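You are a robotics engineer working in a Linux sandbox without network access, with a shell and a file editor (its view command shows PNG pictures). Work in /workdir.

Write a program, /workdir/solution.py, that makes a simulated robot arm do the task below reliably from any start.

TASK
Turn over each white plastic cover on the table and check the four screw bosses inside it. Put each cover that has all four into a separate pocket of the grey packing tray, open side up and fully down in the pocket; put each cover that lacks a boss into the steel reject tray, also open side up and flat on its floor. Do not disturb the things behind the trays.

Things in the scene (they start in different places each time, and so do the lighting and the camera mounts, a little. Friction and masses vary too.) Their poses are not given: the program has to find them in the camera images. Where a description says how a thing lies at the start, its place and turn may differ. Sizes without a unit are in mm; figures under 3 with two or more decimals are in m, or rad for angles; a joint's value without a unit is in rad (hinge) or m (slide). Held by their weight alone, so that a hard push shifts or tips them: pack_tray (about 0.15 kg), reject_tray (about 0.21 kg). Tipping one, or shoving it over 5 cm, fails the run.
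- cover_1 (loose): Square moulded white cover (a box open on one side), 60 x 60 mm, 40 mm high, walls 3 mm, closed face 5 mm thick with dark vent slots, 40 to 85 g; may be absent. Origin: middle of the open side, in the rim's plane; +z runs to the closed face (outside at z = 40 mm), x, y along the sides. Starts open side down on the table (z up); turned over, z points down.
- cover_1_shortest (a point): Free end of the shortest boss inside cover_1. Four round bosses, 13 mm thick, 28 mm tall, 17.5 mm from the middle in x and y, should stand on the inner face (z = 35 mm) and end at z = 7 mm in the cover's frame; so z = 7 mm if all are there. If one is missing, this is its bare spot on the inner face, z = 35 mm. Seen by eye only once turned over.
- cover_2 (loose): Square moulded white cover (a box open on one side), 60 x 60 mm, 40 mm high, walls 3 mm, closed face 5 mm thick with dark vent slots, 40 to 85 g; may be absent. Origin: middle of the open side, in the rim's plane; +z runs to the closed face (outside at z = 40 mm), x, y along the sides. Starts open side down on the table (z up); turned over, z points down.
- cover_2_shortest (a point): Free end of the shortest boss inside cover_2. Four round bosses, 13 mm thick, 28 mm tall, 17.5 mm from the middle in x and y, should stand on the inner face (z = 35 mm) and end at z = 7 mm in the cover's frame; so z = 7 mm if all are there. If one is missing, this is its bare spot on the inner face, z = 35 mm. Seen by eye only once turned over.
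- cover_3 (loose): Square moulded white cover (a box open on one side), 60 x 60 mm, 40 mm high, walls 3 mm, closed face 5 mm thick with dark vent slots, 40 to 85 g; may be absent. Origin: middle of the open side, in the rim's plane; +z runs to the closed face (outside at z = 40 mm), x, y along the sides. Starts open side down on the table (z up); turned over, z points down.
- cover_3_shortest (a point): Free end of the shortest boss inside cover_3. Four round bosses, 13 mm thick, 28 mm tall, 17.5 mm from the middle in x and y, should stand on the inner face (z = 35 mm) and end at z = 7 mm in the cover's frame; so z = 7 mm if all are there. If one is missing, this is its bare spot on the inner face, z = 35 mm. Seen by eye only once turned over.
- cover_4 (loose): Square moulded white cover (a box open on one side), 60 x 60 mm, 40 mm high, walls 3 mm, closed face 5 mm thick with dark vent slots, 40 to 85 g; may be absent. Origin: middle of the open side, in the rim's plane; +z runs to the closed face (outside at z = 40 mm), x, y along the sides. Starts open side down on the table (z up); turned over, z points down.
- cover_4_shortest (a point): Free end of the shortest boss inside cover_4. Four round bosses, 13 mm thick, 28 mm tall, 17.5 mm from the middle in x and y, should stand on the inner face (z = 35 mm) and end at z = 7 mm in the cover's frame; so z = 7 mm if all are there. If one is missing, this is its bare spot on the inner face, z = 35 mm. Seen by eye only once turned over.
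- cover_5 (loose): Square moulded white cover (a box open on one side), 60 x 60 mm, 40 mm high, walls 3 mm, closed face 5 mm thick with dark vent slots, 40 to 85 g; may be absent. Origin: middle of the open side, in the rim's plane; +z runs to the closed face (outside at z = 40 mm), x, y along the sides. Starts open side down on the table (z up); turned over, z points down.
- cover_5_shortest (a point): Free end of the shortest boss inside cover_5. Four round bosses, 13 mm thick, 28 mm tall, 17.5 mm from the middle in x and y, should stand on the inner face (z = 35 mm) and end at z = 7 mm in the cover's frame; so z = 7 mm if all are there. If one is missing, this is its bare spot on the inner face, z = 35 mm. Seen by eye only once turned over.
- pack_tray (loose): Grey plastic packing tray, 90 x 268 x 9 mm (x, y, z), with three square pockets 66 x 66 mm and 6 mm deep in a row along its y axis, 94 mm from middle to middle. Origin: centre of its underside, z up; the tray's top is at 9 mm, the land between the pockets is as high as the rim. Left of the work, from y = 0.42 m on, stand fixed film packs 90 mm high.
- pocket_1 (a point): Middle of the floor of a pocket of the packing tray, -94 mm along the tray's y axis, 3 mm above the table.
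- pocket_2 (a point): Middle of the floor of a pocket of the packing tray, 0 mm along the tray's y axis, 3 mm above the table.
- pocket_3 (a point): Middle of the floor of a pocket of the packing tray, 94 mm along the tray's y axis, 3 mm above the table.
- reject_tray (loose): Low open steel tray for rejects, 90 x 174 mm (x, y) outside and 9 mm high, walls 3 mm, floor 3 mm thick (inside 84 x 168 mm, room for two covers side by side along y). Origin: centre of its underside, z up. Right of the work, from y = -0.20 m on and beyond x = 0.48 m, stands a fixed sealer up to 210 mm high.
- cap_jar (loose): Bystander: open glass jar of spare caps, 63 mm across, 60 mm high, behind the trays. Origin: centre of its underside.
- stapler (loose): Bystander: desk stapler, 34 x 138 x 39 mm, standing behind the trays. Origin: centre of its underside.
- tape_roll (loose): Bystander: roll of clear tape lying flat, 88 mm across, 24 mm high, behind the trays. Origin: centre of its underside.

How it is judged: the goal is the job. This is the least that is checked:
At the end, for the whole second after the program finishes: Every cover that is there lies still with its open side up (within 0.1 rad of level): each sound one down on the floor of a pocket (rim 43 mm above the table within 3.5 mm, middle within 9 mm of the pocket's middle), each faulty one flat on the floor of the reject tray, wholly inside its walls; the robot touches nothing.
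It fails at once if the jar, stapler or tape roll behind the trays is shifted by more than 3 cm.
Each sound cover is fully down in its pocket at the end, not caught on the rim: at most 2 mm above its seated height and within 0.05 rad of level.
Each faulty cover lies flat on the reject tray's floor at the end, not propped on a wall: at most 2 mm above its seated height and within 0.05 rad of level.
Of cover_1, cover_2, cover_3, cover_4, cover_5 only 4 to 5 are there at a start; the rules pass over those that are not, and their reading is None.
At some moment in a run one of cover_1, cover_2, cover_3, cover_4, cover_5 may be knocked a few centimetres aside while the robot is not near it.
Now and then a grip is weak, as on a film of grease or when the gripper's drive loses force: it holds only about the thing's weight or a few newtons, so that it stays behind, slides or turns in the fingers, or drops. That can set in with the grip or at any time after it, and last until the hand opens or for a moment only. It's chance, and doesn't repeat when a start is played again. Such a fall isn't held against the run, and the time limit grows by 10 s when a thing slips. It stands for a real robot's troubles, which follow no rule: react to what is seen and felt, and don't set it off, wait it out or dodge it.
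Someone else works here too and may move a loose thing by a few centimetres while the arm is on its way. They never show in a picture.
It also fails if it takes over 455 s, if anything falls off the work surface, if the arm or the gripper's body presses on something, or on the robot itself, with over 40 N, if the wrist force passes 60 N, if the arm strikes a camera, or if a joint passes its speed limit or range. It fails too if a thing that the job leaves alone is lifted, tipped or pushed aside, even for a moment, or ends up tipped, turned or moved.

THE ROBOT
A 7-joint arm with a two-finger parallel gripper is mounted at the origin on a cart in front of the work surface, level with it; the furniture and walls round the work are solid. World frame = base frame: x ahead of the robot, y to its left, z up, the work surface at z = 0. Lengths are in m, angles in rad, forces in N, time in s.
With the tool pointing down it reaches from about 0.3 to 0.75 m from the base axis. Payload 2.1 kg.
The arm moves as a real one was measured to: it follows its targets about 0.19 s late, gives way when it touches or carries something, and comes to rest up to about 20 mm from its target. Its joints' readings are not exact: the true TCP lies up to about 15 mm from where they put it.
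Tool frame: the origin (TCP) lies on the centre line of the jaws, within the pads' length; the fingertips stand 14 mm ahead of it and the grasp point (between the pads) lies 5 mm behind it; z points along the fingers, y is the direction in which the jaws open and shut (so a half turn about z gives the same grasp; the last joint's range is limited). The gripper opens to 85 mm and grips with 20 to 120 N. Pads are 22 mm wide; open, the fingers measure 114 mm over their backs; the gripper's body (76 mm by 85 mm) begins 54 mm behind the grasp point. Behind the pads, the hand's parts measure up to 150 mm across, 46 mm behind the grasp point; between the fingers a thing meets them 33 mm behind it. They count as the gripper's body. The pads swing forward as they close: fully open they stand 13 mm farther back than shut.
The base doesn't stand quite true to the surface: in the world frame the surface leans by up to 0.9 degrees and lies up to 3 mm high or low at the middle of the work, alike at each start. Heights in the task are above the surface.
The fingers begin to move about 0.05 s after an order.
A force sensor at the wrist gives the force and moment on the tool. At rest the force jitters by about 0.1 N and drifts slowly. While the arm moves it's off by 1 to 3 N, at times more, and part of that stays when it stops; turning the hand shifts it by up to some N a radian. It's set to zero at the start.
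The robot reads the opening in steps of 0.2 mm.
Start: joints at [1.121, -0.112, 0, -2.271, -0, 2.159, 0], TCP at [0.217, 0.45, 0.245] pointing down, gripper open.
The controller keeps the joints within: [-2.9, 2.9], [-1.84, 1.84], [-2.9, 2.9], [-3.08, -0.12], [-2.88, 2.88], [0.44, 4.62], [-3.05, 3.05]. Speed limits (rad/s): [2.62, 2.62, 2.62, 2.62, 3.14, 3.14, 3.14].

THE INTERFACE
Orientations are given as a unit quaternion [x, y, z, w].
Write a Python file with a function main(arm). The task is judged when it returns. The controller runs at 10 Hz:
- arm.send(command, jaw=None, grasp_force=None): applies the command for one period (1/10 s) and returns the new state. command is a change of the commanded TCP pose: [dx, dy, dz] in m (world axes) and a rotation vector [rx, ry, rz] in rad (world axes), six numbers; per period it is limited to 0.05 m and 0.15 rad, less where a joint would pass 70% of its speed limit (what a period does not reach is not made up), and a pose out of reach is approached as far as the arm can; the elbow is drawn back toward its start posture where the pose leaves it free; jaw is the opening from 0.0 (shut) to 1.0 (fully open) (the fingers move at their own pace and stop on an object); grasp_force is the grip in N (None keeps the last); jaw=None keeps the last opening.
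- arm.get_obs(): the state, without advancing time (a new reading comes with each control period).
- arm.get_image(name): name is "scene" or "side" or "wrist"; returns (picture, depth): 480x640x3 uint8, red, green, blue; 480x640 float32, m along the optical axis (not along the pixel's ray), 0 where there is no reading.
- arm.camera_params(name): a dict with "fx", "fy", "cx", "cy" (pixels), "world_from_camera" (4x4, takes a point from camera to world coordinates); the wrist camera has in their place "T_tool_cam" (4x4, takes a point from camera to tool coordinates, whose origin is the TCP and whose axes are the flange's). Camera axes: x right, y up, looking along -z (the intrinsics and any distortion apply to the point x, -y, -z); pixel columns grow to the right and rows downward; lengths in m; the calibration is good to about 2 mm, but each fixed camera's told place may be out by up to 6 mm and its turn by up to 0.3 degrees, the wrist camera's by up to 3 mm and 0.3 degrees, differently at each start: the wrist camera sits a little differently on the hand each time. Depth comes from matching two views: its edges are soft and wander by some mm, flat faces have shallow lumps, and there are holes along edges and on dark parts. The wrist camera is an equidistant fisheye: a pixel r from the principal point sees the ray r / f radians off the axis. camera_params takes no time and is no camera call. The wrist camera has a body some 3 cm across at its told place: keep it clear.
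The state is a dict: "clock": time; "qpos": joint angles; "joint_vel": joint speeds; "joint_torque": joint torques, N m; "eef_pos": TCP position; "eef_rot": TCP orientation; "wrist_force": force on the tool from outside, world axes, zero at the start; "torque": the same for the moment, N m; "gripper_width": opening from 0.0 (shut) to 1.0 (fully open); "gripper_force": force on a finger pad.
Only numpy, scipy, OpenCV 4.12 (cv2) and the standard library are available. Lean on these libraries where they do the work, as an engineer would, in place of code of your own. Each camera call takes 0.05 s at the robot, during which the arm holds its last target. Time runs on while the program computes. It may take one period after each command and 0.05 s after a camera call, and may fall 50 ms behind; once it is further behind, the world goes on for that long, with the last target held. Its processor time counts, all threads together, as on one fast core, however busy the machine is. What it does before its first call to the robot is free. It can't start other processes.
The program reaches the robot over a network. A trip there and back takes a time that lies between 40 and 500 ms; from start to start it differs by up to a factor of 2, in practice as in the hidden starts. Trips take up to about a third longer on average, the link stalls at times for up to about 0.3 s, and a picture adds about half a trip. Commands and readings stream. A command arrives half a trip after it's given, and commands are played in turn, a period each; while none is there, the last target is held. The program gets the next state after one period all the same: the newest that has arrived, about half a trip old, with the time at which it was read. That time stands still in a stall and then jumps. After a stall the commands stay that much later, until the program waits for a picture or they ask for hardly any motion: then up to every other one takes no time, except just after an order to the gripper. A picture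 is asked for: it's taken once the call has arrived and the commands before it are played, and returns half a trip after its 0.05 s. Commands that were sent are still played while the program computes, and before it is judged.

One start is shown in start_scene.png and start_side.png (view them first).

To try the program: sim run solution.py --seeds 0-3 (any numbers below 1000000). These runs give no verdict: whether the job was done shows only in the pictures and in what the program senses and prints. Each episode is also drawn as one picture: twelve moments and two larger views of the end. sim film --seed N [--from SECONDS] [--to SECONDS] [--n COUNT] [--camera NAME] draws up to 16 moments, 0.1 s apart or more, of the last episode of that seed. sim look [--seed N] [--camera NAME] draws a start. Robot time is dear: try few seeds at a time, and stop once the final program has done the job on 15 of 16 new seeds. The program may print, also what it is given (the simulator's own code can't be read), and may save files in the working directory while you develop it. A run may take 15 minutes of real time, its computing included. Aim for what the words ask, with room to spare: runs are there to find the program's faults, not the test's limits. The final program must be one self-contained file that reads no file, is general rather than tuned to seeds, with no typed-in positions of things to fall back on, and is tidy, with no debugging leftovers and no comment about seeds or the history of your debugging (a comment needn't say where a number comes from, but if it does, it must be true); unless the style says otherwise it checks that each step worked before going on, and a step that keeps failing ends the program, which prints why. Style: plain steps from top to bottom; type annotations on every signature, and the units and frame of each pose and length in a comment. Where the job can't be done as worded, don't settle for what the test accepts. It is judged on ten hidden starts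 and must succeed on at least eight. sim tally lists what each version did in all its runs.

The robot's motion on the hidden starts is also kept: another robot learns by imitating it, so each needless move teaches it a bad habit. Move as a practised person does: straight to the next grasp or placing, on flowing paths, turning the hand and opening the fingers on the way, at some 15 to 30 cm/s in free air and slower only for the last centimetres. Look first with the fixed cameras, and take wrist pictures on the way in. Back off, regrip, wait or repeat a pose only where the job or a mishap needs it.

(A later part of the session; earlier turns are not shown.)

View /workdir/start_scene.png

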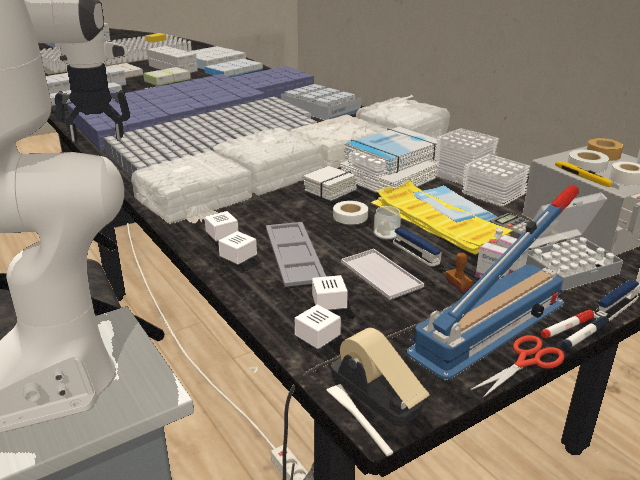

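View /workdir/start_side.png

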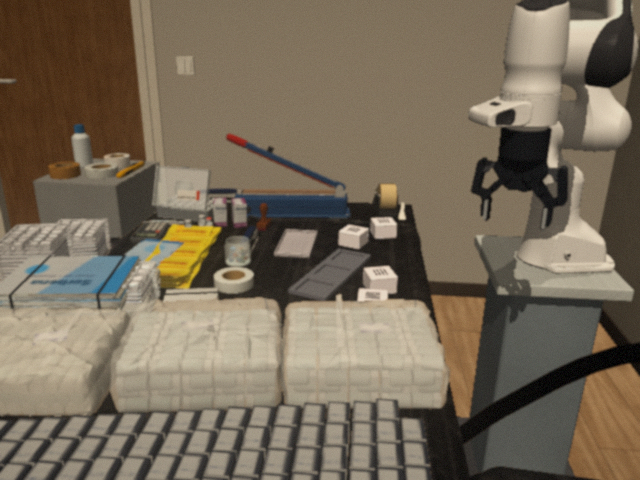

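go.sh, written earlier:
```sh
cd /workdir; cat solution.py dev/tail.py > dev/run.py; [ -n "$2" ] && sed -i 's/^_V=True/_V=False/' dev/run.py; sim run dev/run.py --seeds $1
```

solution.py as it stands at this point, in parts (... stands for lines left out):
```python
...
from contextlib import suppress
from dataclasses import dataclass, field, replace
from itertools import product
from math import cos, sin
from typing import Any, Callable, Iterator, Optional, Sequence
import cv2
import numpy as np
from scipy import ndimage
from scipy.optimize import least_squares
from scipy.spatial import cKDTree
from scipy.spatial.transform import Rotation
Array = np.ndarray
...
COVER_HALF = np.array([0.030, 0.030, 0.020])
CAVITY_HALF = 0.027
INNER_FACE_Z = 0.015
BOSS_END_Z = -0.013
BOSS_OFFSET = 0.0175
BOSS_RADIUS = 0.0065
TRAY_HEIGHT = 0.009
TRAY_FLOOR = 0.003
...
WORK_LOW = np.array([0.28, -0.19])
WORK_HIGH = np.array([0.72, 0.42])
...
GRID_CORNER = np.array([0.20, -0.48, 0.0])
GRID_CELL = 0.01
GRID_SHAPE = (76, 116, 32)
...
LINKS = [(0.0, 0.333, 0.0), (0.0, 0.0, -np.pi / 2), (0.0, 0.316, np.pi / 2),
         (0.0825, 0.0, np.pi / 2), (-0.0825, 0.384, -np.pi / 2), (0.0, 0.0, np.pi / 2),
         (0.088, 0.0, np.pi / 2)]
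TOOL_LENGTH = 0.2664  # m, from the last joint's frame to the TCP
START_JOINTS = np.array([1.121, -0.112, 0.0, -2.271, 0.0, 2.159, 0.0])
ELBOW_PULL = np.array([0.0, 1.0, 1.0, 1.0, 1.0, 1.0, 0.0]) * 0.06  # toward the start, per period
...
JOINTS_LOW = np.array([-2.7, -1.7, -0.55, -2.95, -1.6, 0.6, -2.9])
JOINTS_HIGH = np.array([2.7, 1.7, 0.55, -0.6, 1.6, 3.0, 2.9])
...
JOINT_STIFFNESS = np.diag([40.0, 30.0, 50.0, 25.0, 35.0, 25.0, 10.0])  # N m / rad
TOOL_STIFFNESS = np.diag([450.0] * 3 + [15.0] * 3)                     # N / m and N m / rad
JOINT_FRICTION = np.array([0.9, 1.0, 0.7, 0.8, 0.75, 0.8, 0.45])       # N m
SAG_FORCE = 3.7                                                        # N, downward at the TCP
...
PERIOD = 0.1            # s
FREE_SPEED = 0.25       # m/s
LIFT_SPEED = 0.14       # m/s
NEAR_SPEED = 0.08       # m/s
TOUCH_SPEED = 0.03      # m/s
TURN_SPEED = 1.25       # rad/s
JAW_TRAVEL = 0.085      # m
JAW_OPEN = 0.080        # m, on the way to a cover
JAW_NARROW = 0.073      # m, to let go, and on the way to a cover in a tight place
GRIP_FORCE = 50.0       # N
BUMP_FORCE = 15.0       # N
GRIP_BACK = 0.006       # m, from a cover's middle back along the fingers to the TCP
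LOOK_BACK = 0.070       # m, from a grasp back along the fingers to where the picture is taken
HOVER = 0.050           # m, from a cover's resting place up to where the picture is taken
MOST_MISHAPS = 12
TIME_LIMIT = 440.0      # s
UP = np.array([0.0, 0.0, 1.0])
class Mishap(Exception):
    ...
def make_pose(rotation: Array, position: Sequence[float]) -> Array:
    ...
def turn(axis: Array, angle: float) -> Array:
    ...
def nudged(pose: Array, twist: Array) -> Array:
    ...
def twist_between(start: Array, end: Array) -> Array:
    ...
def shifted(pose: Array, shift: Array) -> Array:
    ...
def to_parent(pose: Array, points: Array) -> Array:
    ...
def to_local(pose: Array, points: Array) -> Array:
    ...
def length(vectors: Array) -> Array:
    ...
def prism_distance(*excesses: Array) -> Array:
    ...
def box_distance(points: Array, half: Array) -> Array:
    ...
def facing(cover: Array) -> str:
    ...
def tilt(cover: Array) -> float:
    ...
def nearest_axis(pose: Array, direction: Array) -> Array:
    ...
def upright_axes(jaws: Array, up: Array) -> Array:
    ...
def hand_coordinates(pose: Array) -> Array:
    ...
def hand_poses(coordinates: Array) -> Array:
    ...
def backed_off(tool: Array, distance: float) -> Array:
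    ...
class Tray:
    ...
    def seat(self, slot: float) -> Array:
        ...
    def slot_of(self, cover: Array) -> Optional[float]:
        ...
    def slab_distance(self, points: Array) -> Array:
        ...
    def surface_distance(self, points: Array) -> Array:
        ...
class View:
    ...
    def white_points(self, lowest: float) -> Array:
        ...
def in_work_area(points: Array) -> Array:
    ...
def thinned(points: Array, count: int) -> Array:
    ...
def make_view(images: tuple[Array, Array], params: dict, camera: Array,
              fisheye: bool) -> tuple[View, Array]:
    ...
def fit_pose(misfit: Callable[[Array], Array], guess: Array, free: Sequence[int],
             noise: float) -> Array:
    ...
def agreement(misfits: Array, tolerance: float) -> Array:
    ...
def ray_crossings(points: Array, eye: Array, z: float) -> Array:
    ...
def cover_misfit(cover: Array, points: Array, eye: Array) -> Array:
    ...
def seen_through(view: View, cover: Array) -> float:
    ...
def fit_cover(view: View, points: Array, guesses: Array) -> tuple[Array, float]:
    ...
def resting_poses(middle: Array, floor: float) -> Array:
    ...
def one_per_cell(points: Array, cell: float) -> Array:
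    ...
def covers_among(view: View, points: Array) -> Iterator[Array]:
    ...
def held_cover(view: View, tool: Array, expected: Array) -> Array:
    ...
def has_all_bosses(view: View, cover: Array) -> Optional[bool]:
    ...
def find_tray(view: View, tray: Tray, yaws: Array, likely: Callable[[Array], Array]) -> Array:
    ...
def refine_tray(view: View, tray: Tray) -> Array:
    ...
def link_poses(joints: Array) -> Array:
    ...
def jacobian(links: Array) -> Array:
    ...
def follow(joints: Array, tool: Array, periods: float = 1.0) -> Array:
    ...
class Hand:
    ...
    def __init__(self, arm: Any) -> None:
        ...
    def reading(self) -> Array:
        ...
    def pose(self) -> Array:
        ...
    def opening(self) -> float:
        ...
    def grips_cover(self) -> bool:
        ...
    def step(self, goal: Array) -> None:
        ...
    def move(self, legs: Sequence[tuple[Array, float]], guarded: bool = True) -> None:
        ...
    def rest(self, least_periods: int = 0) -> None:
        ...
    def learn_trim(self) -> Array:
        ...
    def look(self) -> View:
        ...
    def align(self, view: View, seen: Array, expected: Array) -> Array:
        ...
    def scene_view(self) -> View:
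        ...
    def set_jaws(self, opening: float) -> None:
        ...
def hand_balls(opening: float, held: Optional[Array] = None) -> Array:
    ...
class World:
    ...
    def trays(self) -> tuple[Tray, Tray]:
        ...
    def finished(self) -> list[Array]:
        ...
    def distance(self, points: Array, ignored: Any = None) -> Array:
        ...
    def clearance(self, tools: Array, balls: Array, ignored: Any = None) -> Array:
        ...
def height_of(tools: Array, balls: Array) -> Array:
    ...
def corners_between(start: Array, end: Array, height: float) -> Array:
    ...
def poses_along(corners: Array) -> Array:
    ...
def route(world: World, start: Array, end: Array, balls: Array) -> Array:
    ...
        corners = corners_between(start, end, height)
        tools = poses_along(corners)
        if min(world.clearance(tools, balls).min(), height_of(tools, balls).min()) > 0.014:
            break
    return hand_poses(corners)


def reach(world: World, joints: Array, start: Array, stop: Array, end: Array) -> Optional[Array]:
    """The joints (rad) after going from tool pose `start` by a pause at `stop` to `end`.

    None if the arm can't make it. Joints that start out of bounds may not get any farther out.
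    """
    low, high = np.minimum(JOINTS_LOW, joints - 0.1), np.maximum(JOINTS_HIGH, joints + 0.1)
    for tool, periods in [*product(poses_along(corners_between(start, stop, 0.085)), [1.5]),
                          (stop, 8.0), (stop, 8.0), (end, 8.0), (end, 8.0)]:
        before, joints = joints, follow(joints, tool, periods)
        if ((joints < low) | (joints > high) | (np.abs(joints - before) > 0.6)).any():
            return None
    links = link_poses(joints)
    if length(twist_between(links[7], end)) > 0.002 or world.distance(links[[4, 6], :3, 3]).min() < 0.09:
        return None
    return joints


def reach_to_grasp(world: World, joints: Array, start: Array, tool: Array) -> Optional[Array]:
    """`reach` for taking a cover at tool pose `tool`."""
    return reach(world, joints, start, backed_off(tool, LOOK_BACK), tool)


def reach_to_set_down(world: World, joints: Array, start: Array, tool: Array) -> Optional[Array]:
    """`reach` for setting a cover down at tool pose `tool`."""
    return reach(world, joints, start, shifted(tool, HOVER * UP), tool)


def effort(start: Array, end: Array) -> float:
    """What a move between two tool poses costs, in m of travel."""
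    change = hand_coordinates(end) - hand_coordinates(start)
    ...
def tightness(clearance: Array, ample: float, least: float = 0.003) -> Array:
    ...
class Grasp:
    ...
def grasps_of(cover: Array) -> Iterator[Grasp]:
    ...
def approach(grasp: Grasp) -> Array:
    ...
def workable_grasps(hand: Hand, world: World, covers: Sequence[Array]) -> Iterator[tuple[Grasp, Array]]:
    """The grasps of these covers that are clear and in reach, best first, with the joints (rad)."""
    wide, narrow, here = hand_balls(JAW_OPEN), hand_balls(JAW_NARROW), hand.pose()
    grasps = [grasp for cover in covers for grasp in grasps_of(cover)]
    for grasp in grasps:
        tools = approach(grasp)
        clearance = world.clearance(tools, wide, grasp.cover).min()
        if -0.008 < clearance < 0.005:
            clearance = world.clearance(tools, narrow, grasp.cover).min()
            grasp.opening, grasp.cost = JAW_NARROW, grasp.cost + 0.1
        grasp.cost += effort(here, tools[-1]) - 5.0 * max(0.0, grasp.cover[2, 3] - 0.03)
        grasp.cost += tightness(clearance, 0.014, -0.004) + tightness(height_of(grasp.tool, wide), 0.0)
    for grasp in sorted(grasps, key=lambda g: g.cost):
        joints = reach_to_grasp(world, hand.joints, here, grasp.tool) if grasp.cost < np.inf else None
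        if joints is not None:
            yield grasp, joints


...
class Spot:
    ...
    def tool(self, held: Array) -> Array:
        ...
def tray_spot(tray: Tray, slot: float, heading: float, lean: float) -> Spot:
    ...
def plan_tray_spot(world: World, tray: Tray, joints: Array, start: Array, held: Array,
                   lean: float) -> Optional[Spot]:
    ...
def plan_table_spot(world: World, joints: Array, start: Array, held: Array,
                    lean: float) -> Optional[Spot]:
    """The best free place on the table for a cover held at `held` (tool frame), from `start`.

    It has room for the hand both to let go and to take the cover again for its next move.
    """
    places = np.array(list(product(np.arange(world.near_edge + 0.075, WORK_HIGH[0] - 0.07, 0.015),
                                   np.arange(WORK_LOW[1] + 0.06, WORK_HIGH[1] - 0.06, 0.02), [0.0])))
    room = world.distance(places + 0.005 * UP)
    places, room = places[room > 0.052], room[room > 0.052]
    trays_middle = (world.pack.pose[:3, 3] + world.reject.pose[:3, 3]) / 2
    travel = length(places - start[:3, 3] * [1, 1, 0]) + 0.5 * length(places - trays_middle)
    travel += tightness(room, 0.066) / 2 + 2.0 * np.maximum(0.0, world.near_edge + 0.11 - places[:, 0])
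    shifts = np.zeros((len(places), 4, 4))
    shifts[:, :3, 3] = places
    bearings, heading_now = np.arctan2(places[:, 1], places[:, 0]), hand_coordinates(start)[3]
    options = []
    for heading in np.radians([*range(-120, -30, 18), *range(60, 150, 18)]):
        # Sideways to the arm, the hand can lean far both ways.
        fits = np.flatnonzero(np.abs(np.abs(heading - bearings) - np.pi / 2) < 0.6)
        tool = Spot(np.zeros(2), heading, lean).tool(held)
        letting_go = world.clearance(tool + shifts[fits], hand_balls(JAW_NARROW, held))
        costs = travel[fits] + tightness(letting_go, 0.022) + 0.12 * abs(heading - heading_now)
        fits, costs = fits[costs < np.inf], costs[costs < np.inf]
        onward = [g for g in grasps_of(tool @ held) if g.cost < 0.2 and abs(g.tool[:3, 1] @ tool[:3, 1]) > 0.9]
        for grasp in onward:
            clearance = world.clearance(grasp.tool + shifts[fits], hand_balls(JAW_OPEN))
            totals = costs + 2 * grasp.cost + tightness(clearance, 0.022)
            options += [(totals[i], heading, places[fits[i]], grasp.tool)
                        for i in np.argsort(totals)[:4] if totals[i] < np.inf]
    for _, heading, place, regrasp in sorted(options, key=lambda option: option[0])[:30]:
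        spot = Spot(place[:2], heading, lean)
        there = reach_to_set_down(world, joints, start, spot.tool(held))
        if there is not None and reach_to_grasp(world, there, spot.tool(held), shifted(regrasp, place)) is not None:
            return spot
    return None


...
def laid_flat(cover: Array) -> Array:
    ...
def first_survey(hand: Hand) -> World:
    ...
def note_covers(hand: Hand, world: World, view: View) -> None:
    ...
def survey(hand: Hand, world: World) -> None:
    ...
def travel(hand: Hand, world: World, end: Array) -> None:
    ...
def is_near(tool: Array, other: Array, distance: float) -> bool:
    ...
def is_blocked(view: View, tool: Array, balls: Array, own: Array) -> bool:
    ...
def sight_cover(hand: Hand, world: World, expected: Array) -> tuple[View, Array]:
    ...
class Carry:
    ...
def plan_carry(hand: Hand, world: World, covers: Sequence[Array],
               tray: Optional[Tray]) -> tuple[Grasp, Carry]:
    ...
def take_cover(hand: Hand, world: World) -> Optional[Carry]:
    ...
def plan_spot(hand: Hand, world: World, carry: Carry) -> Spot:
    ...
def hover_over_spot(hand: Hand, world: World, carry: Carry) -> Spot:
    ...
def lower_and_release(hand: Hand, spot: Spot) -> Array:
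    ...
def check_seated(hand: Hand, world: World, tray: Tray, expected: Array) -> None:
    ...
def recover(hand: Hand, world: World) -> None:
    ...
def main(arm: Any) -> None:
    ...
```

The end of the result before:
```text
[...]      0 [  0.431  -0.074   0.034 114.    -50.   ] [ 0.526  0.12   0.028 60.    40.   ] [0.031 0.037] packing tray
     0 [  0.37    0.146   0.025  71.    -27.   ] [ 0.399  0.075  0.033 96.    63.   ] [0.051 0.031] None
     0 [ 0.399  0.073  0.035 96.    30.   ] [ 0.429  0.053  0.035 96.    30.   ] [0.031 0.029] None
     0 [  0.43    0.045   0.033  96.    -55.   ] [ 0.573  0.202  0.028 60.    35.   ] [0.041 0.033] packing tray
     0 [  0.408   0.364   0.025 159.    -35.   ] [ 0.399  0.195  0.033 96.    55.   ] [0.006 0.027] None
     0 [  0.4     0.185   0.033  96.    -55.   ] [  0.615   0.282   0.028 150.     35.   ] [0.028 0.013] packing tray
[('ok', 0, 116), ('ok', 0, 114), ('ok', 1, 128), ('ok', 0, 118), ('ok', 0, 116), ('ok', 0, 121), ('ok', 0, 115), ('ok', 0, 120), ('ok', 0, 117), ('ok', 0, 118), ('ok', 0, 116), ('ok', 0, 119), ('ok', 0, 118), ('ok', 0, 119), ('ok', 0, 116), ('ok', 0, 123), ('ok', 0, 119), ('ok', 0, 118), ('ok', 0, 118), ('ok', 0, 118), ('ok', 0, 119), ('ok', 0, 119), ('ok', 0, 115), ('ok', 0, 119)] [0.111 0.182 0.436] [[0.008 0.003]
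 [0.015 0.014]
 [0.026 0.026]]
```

```bash
cd /workdir; python3 - <<'E'
exec(open('dev/ed.py').read())
rep('''stop: Array, end: Array) -> Optional[Array]:
    """The joints (rad) after going from tool pose `start` by a pause at `stop` to `end`.

    None if the arm can't make it. Joints that start out of bounds may not get any farther out.
    """
    low, high = np.minimum(JOINTS_LOW, joints - 0.1), np.maximum(JOINTS_HIGH, joints + 0.1)
''','''stop: Array, end: Array,
          margin: float = 0.0) -> Optional[Array]:
    """The joints (rad) after going from tool pose `start` by a pause at `stop` to `end`.

    None if they can't stay within their bounds by `margin` (rad), or near where they start.
    """
    low = np.minimum(JOINTS_LOW + margin, joints - 0.1)
    high = np.maximum(JOINTS_HIGH - margin, joints + 0.1)
''')
rep('''start: Array, tool: Array) -> Optional[Array]:
    """`reach` for taking a cover at tool pose `tool`."""
    return reach(world, joints, start, backed_off(tool, LOOK_BACK), tool)''','''start: Array, tool: Array,
                   margin: float) -> Optional[Array]:
    """`reach` for taking a cover at tool pose `tool`."""
    return reach(world, joints, start, backed_off(tool, LOOK_BACK), tool, margin)''')
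rep("shifted(regrasp, place))","shifted(regrasp, place), 0.1)")
rep('''        joints = reach_to_grasp(world, hand.joints, here, grasp.tool) if grasp.cost < np.inf else None
''','''        if grasp.cost == np.inf:
            return
        # The farther the way, the less sure the forecast of the joints.
        margin = min(0.1, 0.5 * effort(here, backed_off(grasp.tool, LOOK_BACK)) ** 2)
        joints = reach_to_grasp(world, hand.joints, here, grasp.tool, margin)
''')
save()
E
for a in "0 28" "28 56" "56 84" "84 112"; do OMP_NUM_THREADS=1 python3 dev/t4.py $a > "dev/log_${a%% *}" 2>&1 & done; wait; cat dev/log_0 dev/log_28 dev/log_56 dev/log_84
```

```bash
cd /workdir; rm dev/r_*; bash dev/go.sh 0
```

```text
1 ok 11 5
     0 [   0.459    0.203    0.025 -100.     -35.   ] [  0.494   0.206   0.033 -48.     55.   ] [0.031 0.025] None
     0 [  0.487   0.214   0.033 -48.    -55.   ] [ 0.602  0.175  0.028 -6.    35.   ] [0.029 0.058] packing tray
     0 [   0.424    0.099    0.025 -100.     -35.   ] [   0.459    0.145    0.033 -102.      55.   ] [0.058 0.026] None
     0 [   0.461    0.155    0.033 -102.     -55.   ] [  0.63    0.018   0.028 -94.     35.   ] [0.022 0.049] reject tray
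     0 [   0.454   -0.01     0.025 -120.     -35.   ] [   0.458    0.026    0.033 -120.      55.   ] [0.06  0.021] None
     0 [   0.463    0.034    0.033 -120.     -55.   ] [  0.608   0.265   0.028 -96.     35.   ] [0.029 0.015] packing tray
     0 [  0.428  -0.122   0.025 -70.    -35.   ] [  0.462  -0.034   0.033 -66.     55.   ] [0.047 0.037] None
     0 [  0.458  -0.026   0.033 -66.    -55.   ] [  0.618   0.359   0.028 -96.     35.   ] [0.077 0.015] packing tray
     0 [  0.437   0.373   0.025 -38.     30.   ] [  0.432   0.308   0.025 -48.     30.   ] [0.001 0.072] None
     0 [  0.428   0.313   0.025 -48.    -35.   ] [  0.434   0.266   0.033 -48.     55.   ] [0.022 0.048] None
     0 [  0.427   0.274   0.033 -48.    -55.   ] [  0.623  -0.07    0.028 -94.     35.   ] [0.025 0.027] reject tray
JOINTS 17 [-0.73  -0.114 -0.504 -2.707 -1.461  1.413 -2.67 ] [ 1.121  1.106  0.631 -0.955  1.41   3.002  2.732]
17 ok 10 5
     0 [  0.47    0.205   0.025 -64.    -35.   ] [  0.494   0.186   0.033 -48.     55.   ] [0.033 0.02 ] None
     0 [  0.487   0.194   0.033 -48.    -55.   ] [ 0.602  0.175  0.028 -6.    35.   ] [0.025 0.058] packing tray
     0 [  0.502  -0.047   0.025 -46.    -27.   ] [   0.519    0.025    0.033 -102.      63.   ] [0.025 0.022] None
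     0 [   0.521    0.035    0.033 -102.     -55.   ] [  0.608   0.265   0.028 -96.     35.   ] [0.012 0.015] packing tray
     0 [   0.427    0.088    0.025 -115.     -35.   ] [   0.444    0.105    0.033 -102.      55.   ] [0.076 0.028] None
     0 [   0.446    0.115    0.033 -102.     -55.   ] [  0.63    0.018   0.028 -94.     35.   ] [0.043 0.049] reject tray
     0 [  0.39   -0.044   0.025 -85.    -35.   ] [  0.446  -0.015   0.033 -84.     55.   ] [0.123 0.023] None
     0 [  0.445  -0.005   0.033 -84.    -55.   ] [  0.623  -0.07    0.028 -94.     35.   ] [0.086 0.027] reject tray
     1 [  0.377   0.369   0.025 154.    -35.   ] [  0.412   0.214   0.033 132.     55.   ] [0.003 0.028] None
     0 [  0.419   0.206   0.033 132.    -55.   ] [  0.615   0.362   0.028 174.     35.   ] [0.026 0.013] packing tray
JOINTS 23 [-0.508 -0.127 -0.315 -2.729 -1.26   1.678 -2.74 ] [ 1.121  0.958  0.611 -1.272  0.939  2.791  2.79 ]
23 ok 10 5
     0 [  0.397   0.233   0.025 -81.    -35.   ] [  0.433   0.206   0.033 -48.     55.   ] [0.029 0.031] None
     0 [  0.426   0.214   0.033 -48.    -55.   ] [  0.596   0.002   0.028 -86.     35.   ] [0.026 0.057] reject tray
     0 [  0.487  -0.117   0.025 -98.    -35.   ] [  0.433   0.186   0.033 -48.     55.   ] [0.021 0.022] None
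     0 [  0.426   0.194   0.033 -48.    -55.   ] [  0.602  -0.086   0.028 -86.     35.   ] [0.04  0.027] reject tray
     0 [  0.382  -0.07    0.025 -98.    -35.   ] [  0.433   0.186   0.033 -48.     55.   ] [0.021 0.022] None
     0 [  0.426   0.194   0.033 -48.    -55.   ] [  0.548   0.15    0.028 -90.     35.   ] [0.04  0.048] packing tray
     0 [  0.429   0.048   0.025 -64.    -35.   ] [  0.431   0.046   0.033 -66.     55.   ] [0.047 0.053] None
     0 [  0.427   0.054   0.033 -66.    -55.   ] [  0.548   0.244   0.028 -90.     35.   ] [0.046 0.015] packing tray
     1 [  0.39    0.367   0.025 148.    -35.   ] [  0.396   0.174   0.033 132.     55.   ] [0.003 0.066] None
     0 [  0.403   0.166   0.033 132.    -55.   ] [ 0.548  0.344  0.028 90.    35.   ] [0.026 0.014] packing tray
[('ok', 0, 112), ('ok', 1, 129), ('ok', 0, 94), ('ok', 0, 96), ('ok', 0, 115), ('ok', 0, 115), ('ok', 0, 91), ('ok', 0, 93), ('ok', 0, 116), ('ok', 0, 115), ('ok', 0, 124), ('ok', 0, 119), ('ok', 0, 115), ('ok', 0, 116), ('ok', 0, 114), ('ok', 0, 122), ('ok', 0, 113), ('ok', 0, 119), ('ok', 0, 119), ('ok', 0, 120), ('ok', 0, 117), ('ok', 0, 115), ('ok', 0, 119), ('ok', 0, 120), ('ok', 0, 115), ('ok', 0, 120), ('ok', 0, 121), ('ok', 0, 120)] [0.105 0.192 0.376] [[0.005 0.007]
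 [0.015 0.015]
 [0.028 0.027]]
45 ok 11 5
     0 [  0.49    0.271   0.025 -31.    -35.   ] [  0.494   0.266   0.033 -48.     55.   ] [0.023 0.023] None
     0 [  0.488   0.273   0.034 -48.    -45.   ] [  0.624   0.247   0.027 -90.     45.   ] [0.015 0.064] packing tray
     0 [  0.455   0.138   0.025 -54.    -35.   ] [  0.492   0.125   0.033 -84.     55.   ] [0.019 0.041] None
     0 [  0.491   0.135   0.033 -84.    -55.   ] [  0.624   0.154   0.028 -90.     35.   ] [0.022 0.033] packing tray
     0 [  0.379   0.226   0.025 -72.    -35.   ] [  0.433   0.166   0.033 -66.     55.   ] [0.031 0.076] None
     0 [  0.429   0.174   0.033 -66.    -55.   ] [  0.648   0.002   0.028 -92.     35.   ] [0.024 0.041] reject tray
     0 [  0.466  -0.103   0.025 -68.    -35.   ] [  0.493  -0.034   0.033 -66.     55.   ] [0.05  0.025] None
     0 [  0.489  -0.026   0.033 -66.    -55.   ] [  0.645  -0.086   0.028 -92.     35.   ] [0.067 0.027] reject tray
     0 [  0.384   0.366   0.025 -36.     30.   ] [  0.433   0.308   0.025 -48.     30.   ] [0.008 0.069] None
     0 [  0.429   0.313   0.025 -48.    -35.   ] [  0.449   0.266   0.033 -48.     55.   ] [0.03  0.053] None
     0 [  0.443   0.274   0.033 -48.    -55.   ] [  0.624   0.342   0.028 -90.     35.   ] [0.023 0.015] packing tray
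[('ok', 0, 116), ('ok', 0, 113), ('ok', 0, 118), ('ok', 0, 119), ('ok', 0, 118), ('ok', 0, 117), ('ok', 0, 121), ('ok', 0, 120), ('ok', 0, 119), ('ok', 0, 118), ('ok', 0, 115), ('ok', 0, 117), ('ok', 0, 116), ('ok', 0, 115), ('ok', 0, 118), ('ok', 0, 119), ('ok', 0, 115), ('ok', 1, 121), ('ok', 0, 115), ('ok', 0, 118), ('ok', 0, 116), ('ok', 0, 114), ('ok', 0, 120), ('ok', 0, 117), ('ok', 0, 116), ('ok', 0, 116), ('ok', 0, 116), ('ok', 0, 120)] [0.111 0.186 1.065] [[0.007 0.003]
 [0.015 0.015]
 [0.026 0.027]]
58 ok 11 5
     0 [  0.519   0.294   0.025 120.    -35.   ] [  0.522   0.306   0.033 -48.     55.   ] [0.018 0.028] None
     0 [  0.521   0.308   0.035 -48.     30.   ] [ 0.519  0.333  0.035 96.    30.   ] [0.03  0.027] None
     0 [  0.52    0.325   0.033  96.    -55.   ] [ 0.573  0.202  0.028 60.    35.   ] [0.02  0.076] packing tray
     0 [  0.413   0.308   0.025  97.    -35.   ] [  0.381   0.294   0.033 132.     55.   ] [0.034 0.023] None
     0 [  0.387   0.287   0.034 132.    -50.   ] [ 0.631  0.025  0.028 84.    40.   ] [0.017 0.035] reject tray
     0 [  0.504  -0.056   0.025  96.    -35.   ] [ 0.505 -0.045  0.033 78.    55.   ] [0.022 0.022] None
     0 [  0.503  -0.055   0.033  78.    -55.   ] [ 0.622 -0.063  0.028 84.    35.   ] [0.026 0.015] reject tray
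     0 [  0.405   0.148   0.025 108.    -35.   ] [  0.412   0.174   0.033 114.     55.   ] [0.024 0.038] None
     0 [  0.416   0.166   0.033 114.    -55.   ] [ 0.526  0.12   0.028 60.    35.   ] [0.027 0.015] packing tray
     0 [  0.382   0.021   0.025  56.    -27.   ] [ 0.414  0.015  0.033 96.    63.   ] [0.107 0.022] None
     0 [  0.415   0.005   0.033  96.    -55.   ] [  0.615   0.282   0.028 150.     35.   ] [0.028 0.013] packing tray
[('ok', 0, 117), ('ok', 0, 118), ('ok', 1, 128), ('ok', 0, 118), ('ok', 0, 118), ('ok', 0, 119), ('ok', 0, 115), ('ok', 0, 122), ('ok', 0, 118), ('ok', 0, 118), ('ok', 0, 117), ('ok', 0, 123), ('ok', 0, 121), ('ok', 0, 119), ('ok', 0, 115), ('ok', 0, 119), ('ok', 0, 115), ('ok', 0, 114), ('ok', 0, 117), ('ok', 0, 118), ('ok', 0, 115), ('ok', 0, 116), ('ok', 0, 116), ('ok', 0, 118), ('ok', 0, 118), ('ok', 0, 118), ('ok', 0, 119), ('ok', 0, 117)] [0.112 0.19  0.366] [[0.006 0.003]
 [0.015 0.015]
 [0.025 0.027]]
95 ok 10 5
     0 [  0.366   0.225   0.025 -46.    -35.   ] [  0.388   0.226   0.033 -48.     55.   ] [0.034 0.028] None
     0 [  0.381   0.234   0.033 -48.    -55.   ] [  0.596   0.002   0.028 -86.     35.   ] [0.019 0.013] reject tray
     0 [  0.424   0.079   0.025 -79.    -35.   ] [  0.415   0.125   0.033 -84.     55.   ] [0.034 0.023] None
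     0 [  0.414   0.135   0.033 -84.    -55.   ] [  0.548   0.15    0.028 -90.     35.   ] [0.029 0.048] packing tray
     0 [   0.497   -0.005    0.025 -107.     -35.   ] [   0.428    0.045    0.033 -102.      55.   ] [0.008 0.022] None
     0 [   0.43     0.055    0.033 -102.     -55.   ] [  0.602  -0.086   0.028 -86.     35.   ] [0.027 0.027] reject tray
     0 [   0.43    -0.113    0.025 -147.     -35.   ] [   0.427   -0.074    0.033 -120.      55.   ] [0.027 0.026] None
     0 [   0.432   -0.066    0.033 -120.     -55.   ] [  0.548   0.244   0.028 -90.     35.   ] [0.04  0.015] packing tray
     1 [  0.449   0.328   0.025   1.    -27.   ] [  0.388   0.266   0.033 -48.     63.   ] [0.029 0.023] None
     0 [  0.381   0.274   0.033 -48.    -55.   ] [  0.548   0.338   0.028 -90.     35.   ] [0.04  0.015] packing tray
[('ok', 0, 117), ('ok', 0, 115), ('ok', 0, 117), ('ok', 0, 118), ('ok', 0, 115), ('ok', 0, 120), ('ok', 0, 118), ('ok', 0, 120), ('ok', 0, 114), ('ok', 0, 114), ('ok', 0, 114), ('ok', 0, 117), ('ok', 0, 113), ('ok', 0, 116), ('ok', 0, 119), ('ok', 0, 123), ('ok', 0, 117), ('ok', 0, 115), ('ok', 0, 118), ('ok', 0, 117), ('ok', 0, 117), ('ok', 0, 117), ('ok', 0, 119), ('ok', 0, 118), ('ok', 0, 119), ('ok', 0, 119), ('ok', 0, 117), ('ok', 0, 120)] [0.113 0.185 0.446] [[0.006 0.008]
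 [0.015 0.015]
 [0.027 0.027]]
```

```text
seed 0: stopped at 132.22 s: the program stopped with an error, or used up its computing time (132.22 s, 5.46 s of it while the program computed)
  peaks (forces smoothed over 0.04 s; joint_speed as a share of its limit): {'wrist_N': 8.11, 'joint_speed': 0.43}; upsets: ['cover_2 knocked at 52.8 s']
  printed:
    Traceback (most recent call last):
      File "/workdir/dev/run.py", line 1271, in main
        n=f'/workdir/dev/r_{int(_tm.time()*1000)%10**8}.pkl'; print(n); _pk.dump(_rec,open(n,'wb'))
                                                                        ~~~~~~~~^^^^^^^^^^^^^^^^^^^
    OSError: [Errno 27] File too large
    [0.3] first [array([ 423., -131.]), array([488.,  69.]), array([464., 343.]), array([369., 280.])] [558.3 268.5] [649.3 101.4]
    [4.7]  look [500. 317.  69. 141. -36.   1.] err [ 0.1  0.9 -5.1 -0.2 -0.1 -0.1] v 0.039
    [4.7]   align [0.8 6.6 0.3] off [-0.8 -6.6] tilt 0.012
    [7.2]   jaws 58.9 55 err [ 0.8  1.8  0.3  0.1 -0.  -0.1] F [-3.3 -1.9  1.6]
    [11.1]  look [567. -42.  82.  77.  55.  -1.] err [ 1.   2.2 -8.2  0.5  0.   0.2] v 0.009
    [11.1]   held [-6.2 -0.3 -2.9 -0.   0.1  0.8]
    [13.5]   jaws 73.0 0 err [-0.4 -0.6  0.1 -0.1  0.3  0. ] F [-1.6 -1.2 -2.3]
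    [17.3]  look [ 553. -106.   73.   79.  -51.   -1.] err [ 1.   2.7 -4.  -0.1  0.2  0.4] v 0.009
    [17.3]   align [-5.1 -4.3  0. ] off [ 4.4 -2.2] tilt 0.005
    [17.3]   sound True
    [19.7]   jaws 59.1 55 err [ 0.5  1.7 -1.  -0.1  0.3 -0.1] F [-1.1 -0.7  2.2]
    [23.7]  look [533. 182.  65.  72.  41.   0.] err [ 1.7 -1.1 -6.3  0.4 -0.3 -0.1] v 0.053
    [23.7]   held [-2.2 -2.6 -1.3 -0.3 -0.   0.1]
    [23.7]   align [  6.9 -10.    0. ] off [-2.5  7.8] tilt 0.0
    [25.4]   trim [ 0.8  1.2  2.9  0.1 -0.   0.2]
    [28.3]   jaws 69.6 0 err [-0.2  0.7  0.3 -0.   0.  -0. ] F [-1.3 -0.6 -1.9]
    [30.1]  look [536. 187.  87.  72.  40.  -1.] err [ 4.   5.5  2.3  0.2 -0.6  0.6] v 0.017
    [30.1]   slot packing tray -0.094 tilt 0.003 [-0.4  0.9  0.1]
    [30.6] survey [('down', array([ 422., -130.,   20.])), ('down', array([486.,  69.,  20.])), ('down', array([370., 279.,  20.]))] {-0.094} set()
    [34.3]  look [372. 233.  76.  89. -35.   0.] err [ 2.1 -1.8 -0.4 -0.1  0.3 -0.3] v 0.014
    [34.3]   align [-4.5  9.1 -0. ] off [ 1.9 -1.3] tilt 0.002
    [37.1]   jaws 58.7 55 err [ 1.6  1.   1.7  0.   0.1 -0.1] F [-0.8 -0.1  0.9]
    [41.2]  look [574. -43.  82.  60.  62.  -0.] err [ 4.1  1.  -4.2  0.7 -0.8  0.6] v 0.017
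    [41.2]   held [ 1.2 -0.3  0.2 -0.   0.3 -0.1]
    [43.6]   jaws 72.8 0 err [-0.   0.8  0.3 -0.   0.2  0.2] F [-0.8 -1.5 -3. ]
    [47.7]  look [ 536. -100.   73.   61.  -56.   -1.] err [ 2.5  4.  -0.4  0.2  0.1  0.8] v 0.029
    [47.7]   align [-6.1 -3.2 -0.1] off [8.1 1.8] tilt 0.002
    [47.7]   sound False
    [50.2]   jaws 59.1 57 err [1.9 2.7 2.6 0.2 0.2 0.3] F [-0.4 -0.9  2.6]
    [53.6]  look [653.  70.  67.  95.  35.   2.] err [-0.4  5.4 -1.7  0.4 -0.1 -0.1] v 0.019
    [53.6]   held [-0.4 -2.4  0.   0.1 -0.1  0.2]
    [53.6]   align [15.8  5.7  0. ] off [-7.7 -3.9] tilt 0.0
    [56.0]   jaws 72.8 0 err [-0.7  0.3 -1.3  0.   0.2  0.1] F [-1.6 -0.9 -1.7]
    [57.8]  look [659.  67.  91.  93.  35.  -1.] err [ 5.2  3.1  3.4  0.3 -0.5  0.3] v 0.007
    [57.8]   slot reject tray -0.044 tilt 0.013 [-1.7 -0.7  0.2]
    [58.2] survey [('down', array([ 353., -122.,   20.])), ('down', array([486.,  69.,  20.]))] {-0.094} {-0.044}
    [61.2]  look [492.  24.  79.  98. -36.  -0.] err [ 1.  -1.4  0.   0.1  0.2  0. ] v 0.037
    [61.2]   align [-4.  -5.2 -0. ] off [-3.7  1.3] tilt 0.003
    [63.8]   jaws 58.9 56 err [-0.2  1.7  1.8 -0.   0.2 -0. ] F [-1.8 -0.3  1.7]
    [67.3]  look [474.  43.  80.  97.  56.   1.] err [-1.6  4.4 -4.   0.4  0.5 -0. ] v 0.056
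    [67.3]   held [-3.8 -0.1 -3.1  0.3 -0.1 -0.6]
    [69.7]   jaws 72.2 0 err [ 1.2  0.3  0.9 -0.1  0.   0. ] F [-1.5 -1.7 -2.3]
    [73.6]  look [485. -28.  68.  97. -56.  -1.] err [ 2.3  4.5 -1.9 -0.   0.2  0.5] v 0.042
    [73.6]   align [-2.2 -4.1 -0. ] off [-1.5  5.4] tilt 0.009
    [73.6]   sound True
    [76.3]   jaws 59.1 57 err [ 2.6  2.9  3.   0.2 -0.1  0.1] F [-1.9 -0.9  2.7]
    [80.9]  look [566. 276.  69.  71.  35.   1.] err [ 2.8  1.2 -2.8  0.6 -0.5  0.5] v 0.025
    [80.9]   held [-3.4 -2.5 -1.4  0.  -0.7  0.7]
    81 s: the packing tray does not match what the wrist camera sees.
    [83.1] survey [('down', array([ 353., -121.,   20.]))] {-0.094} {-0.044}
    [84.8]  look [561. 275.  71.  73.  34.   0.] err [-0.2  3.4 -2.4  0.  -0.   0. ] v 0.004
    [84.8]   held [-0.1 -0.  -0.3 -0.4  0.4 -0.1]
    85 s: the packing tray does not match what the wrist camera sees.
    [87.1] survey [('down', array([ 352., -121.,   20.]))] {-0.094} {-0.044}
    [88.7]  look [561. 268.  71.  73.  34.   1.] err [ 0.7 -0.2 -1.2  0.3  0.3  0.3] v 0.003
    [88.7]   held [ 0.2 -0.   0.4 -0.1 -0.2  0.2]
    [88.7]   align [-13.5 -47.5   0. ] off [-1.5  5.4] tilt 0.0
    89 s: another cover is in the way.
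    [90.8] survey [('down', array([ 353., -122.,   20.])), ('up', array([531., 175.,  20.]))] {-0.094} {-0.044}
    [92.8]  look [581. 311.  72.  73.  34.   1.] err [ 2.7  1.2  2.4  0.3 -0.1  0.4] v 0.012
    [92.8]   held [-0.1  0.  -0.3 -0.1  0.1  0.1]
    [92.8]   align [18.4 53.7  0. ] off [-1.5  5.4] tilt 0.0
    [94.3]  look [569. 278.  76.  72.  34.   1.] err [ 4.   3.6  0.9  0.7 -0.1 -0.2] v 0.027
    [94.3]   held [-0.1 -0.   0.   0.4 -0.1 -0.3]
    94 s: the packing tray does not match what the wrist camera sees.
    [96.3] survey [('down', array([ 353., -122.,   20.]))] {-0.094} {-0.044}
    [98.0]  look [563. 274.  71.  73.  34.   1.] err [ 0.1  2.7 -1.4  0.1  0.2  0.6] v 0.002
    [98.0]   held [ 0.2  0.   0.1 -0.2  0.4  0.2]
    98 s: the packing tray does not match what the wrist camera sees.
    [100.0] survey [('down', array([ 353., -121.,   20.]))] {-0.094} {-0.044}
    [101.6]  look [564. 271.  71.  73.  35.   1.] err [ 0.9 -0.3 -0.2  0.1  0.3  0.3] v 0.006
    [101.6]   held [-0.2 -0.  -0.2  0.2 -0.2 -0.1]
    102 s: the packing tray does not match what the wrist camera sees.
    [103.6] survey [('down', array([ 353., -122.,   20.]))] {-0.094} {-0.044}
    [105.2]  look [561. 271.  71.  73.  34.   1.] err [-0.7  3.4 -2.   0.2  0.3  0.5] v 0.003
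    [105.2]   held [ 0.1 -0.1  0.3 -0.1 -0.2  0.1]
    105 s: the packing tray does not match what the wrist camera sees.
    [107.3] survey [('down', array([ 351., -122.,   20.]))] {-0.094} {-0.044}
    [108.9]  look [563. 267.  72.  73.  34.   1.] err [ 1.1 -0.7 -0.8  0.1  0.2  0.4] v 0.002
    [108.9]   held [-0.1  0.  -0.3 -0.1 -0.   0. ]
    [108.9]   align [-14.8 -46.6   0. ] off [-1.5  5.4] tilt 0.0
    [110.5]  look [551. 223.  72.  72.  34.   1.] err [ 4.1  2.   1.1  0.7 -0.1 -0.3] v 0.019
    [110.5]   held [ 0.1 -0.   0.1  0.1  0.   0.1]
    [110.5]   align [-10.7 -26.5   0. ] off [-1.5  5.4] tilt 0.0
    110 s: another cover is in the way.
    [112.5] survey [('down', array([ 352., -121.,   20.]))] {-0.094} {-0.044}
    [114.1]  look [559. 258.  72.  74.  35.   1.] err [ 0.6  1.5  0.  -0.2 -0.2  0.7] v 0.035
    [114.1]   held [-0.1  0.  -0.1  0.1  0.2 -0.1]
    [114.1]   align [ -9.7 -36.    0. ] off [-1.5  5.4] tilt 0.0
    [115.6]  look [551. 223.  74.  73.  34.   1.] err [ 3.4  2.9  0.8  0.7 -0.1 -0.3] v 0.011
    [115.6]   held [ 0.  -0.1  0.   0.  -0.5  0.1]
    116 s: the packing tray does not match what the wrist camera sees.
    [117.9] survey [('down', array([ 352., -122.,   20.]))] {-0.094} {-0.044}
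    [119.6]  look [561. 264.  72.  74.  34.   1.] err [ 1.7  3.1  0.9 -0.3 -0.2  0.7] v 0.018
    [119.6]   held [ 0.   0.1 -0.  -0.2  0.3 -0.1]
    [119.6]   align [ -9.2 -35.4   0. ] off [-1.5  5.4] tilt 0.0
    120 s: another cover is in the way.
    [121.6] survey [('down', array([ 353., -122.,   20.]))] {-0.094} {-0.044}
    [123.3]  look [559. 256.  73.  73.  34.   1.] err [ 1.4  0.1 -0.6  0.2  0.2  0.4] v 0.002
    [123.3]   held [ 0.1 -0.   0.1  0.2  0.1 -0.1]
    [123.3]   align [-11.9 -36.7   0. ] off [-1.5  5.4] tilt 0.0
    123 s: another cover is in the way.
    [125.2] survey [('down', array([ 354., -122.,   20.]))] {-0.094} {-0.044}
    [126.8]  look [563. 268.  72.  73.  35.   1.] err [ 1.2  0.3  1.3 -0.1  0.   0.5] v 0.017
    [126.8]   held [ 0.   0.   0.1 -0.2  0.1  0. ]
    [126.8]   align [-12.9 -44.8   0. ] off [-1.5  5.4] tilt 0.0
    127 s: another cover is in the way.
    [128.8] survey [('down', array([ 353., -122.,   20.])), ('down', array([536., 201.,  20.]))] {-0.094} {-0.044}
    [130.5]  look [580. 314.  72.  73.  35.   1.] err [ 0.8  2.4  0.7 -0.3 -0.3  0.8] v 0.052
    [130.5]   held [ 0.  -0.1 -0.1  0.   0.  -0. ]
    [130.5]   align [17.3 52.3  0. ] off [-1.5  5.4] tilt 0.0
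    [132.1]  look [569. 280.  75.  72.  34.   0.] err [ 3.2  4.7  1.1  0.4 -0.3 -0. ] v 0.03
    [132.1]   held [-0.   0.1  0.1 -0.3  0.1  0.3]
    132 s: the packing tray does not match what the wrist camera sees.
    Stopped: too many mishaps.
    /workdir/dev/r_19947555.pkl
seed 0 drawn, picture: /workdir/pics/film_13_0.png
1 run
```

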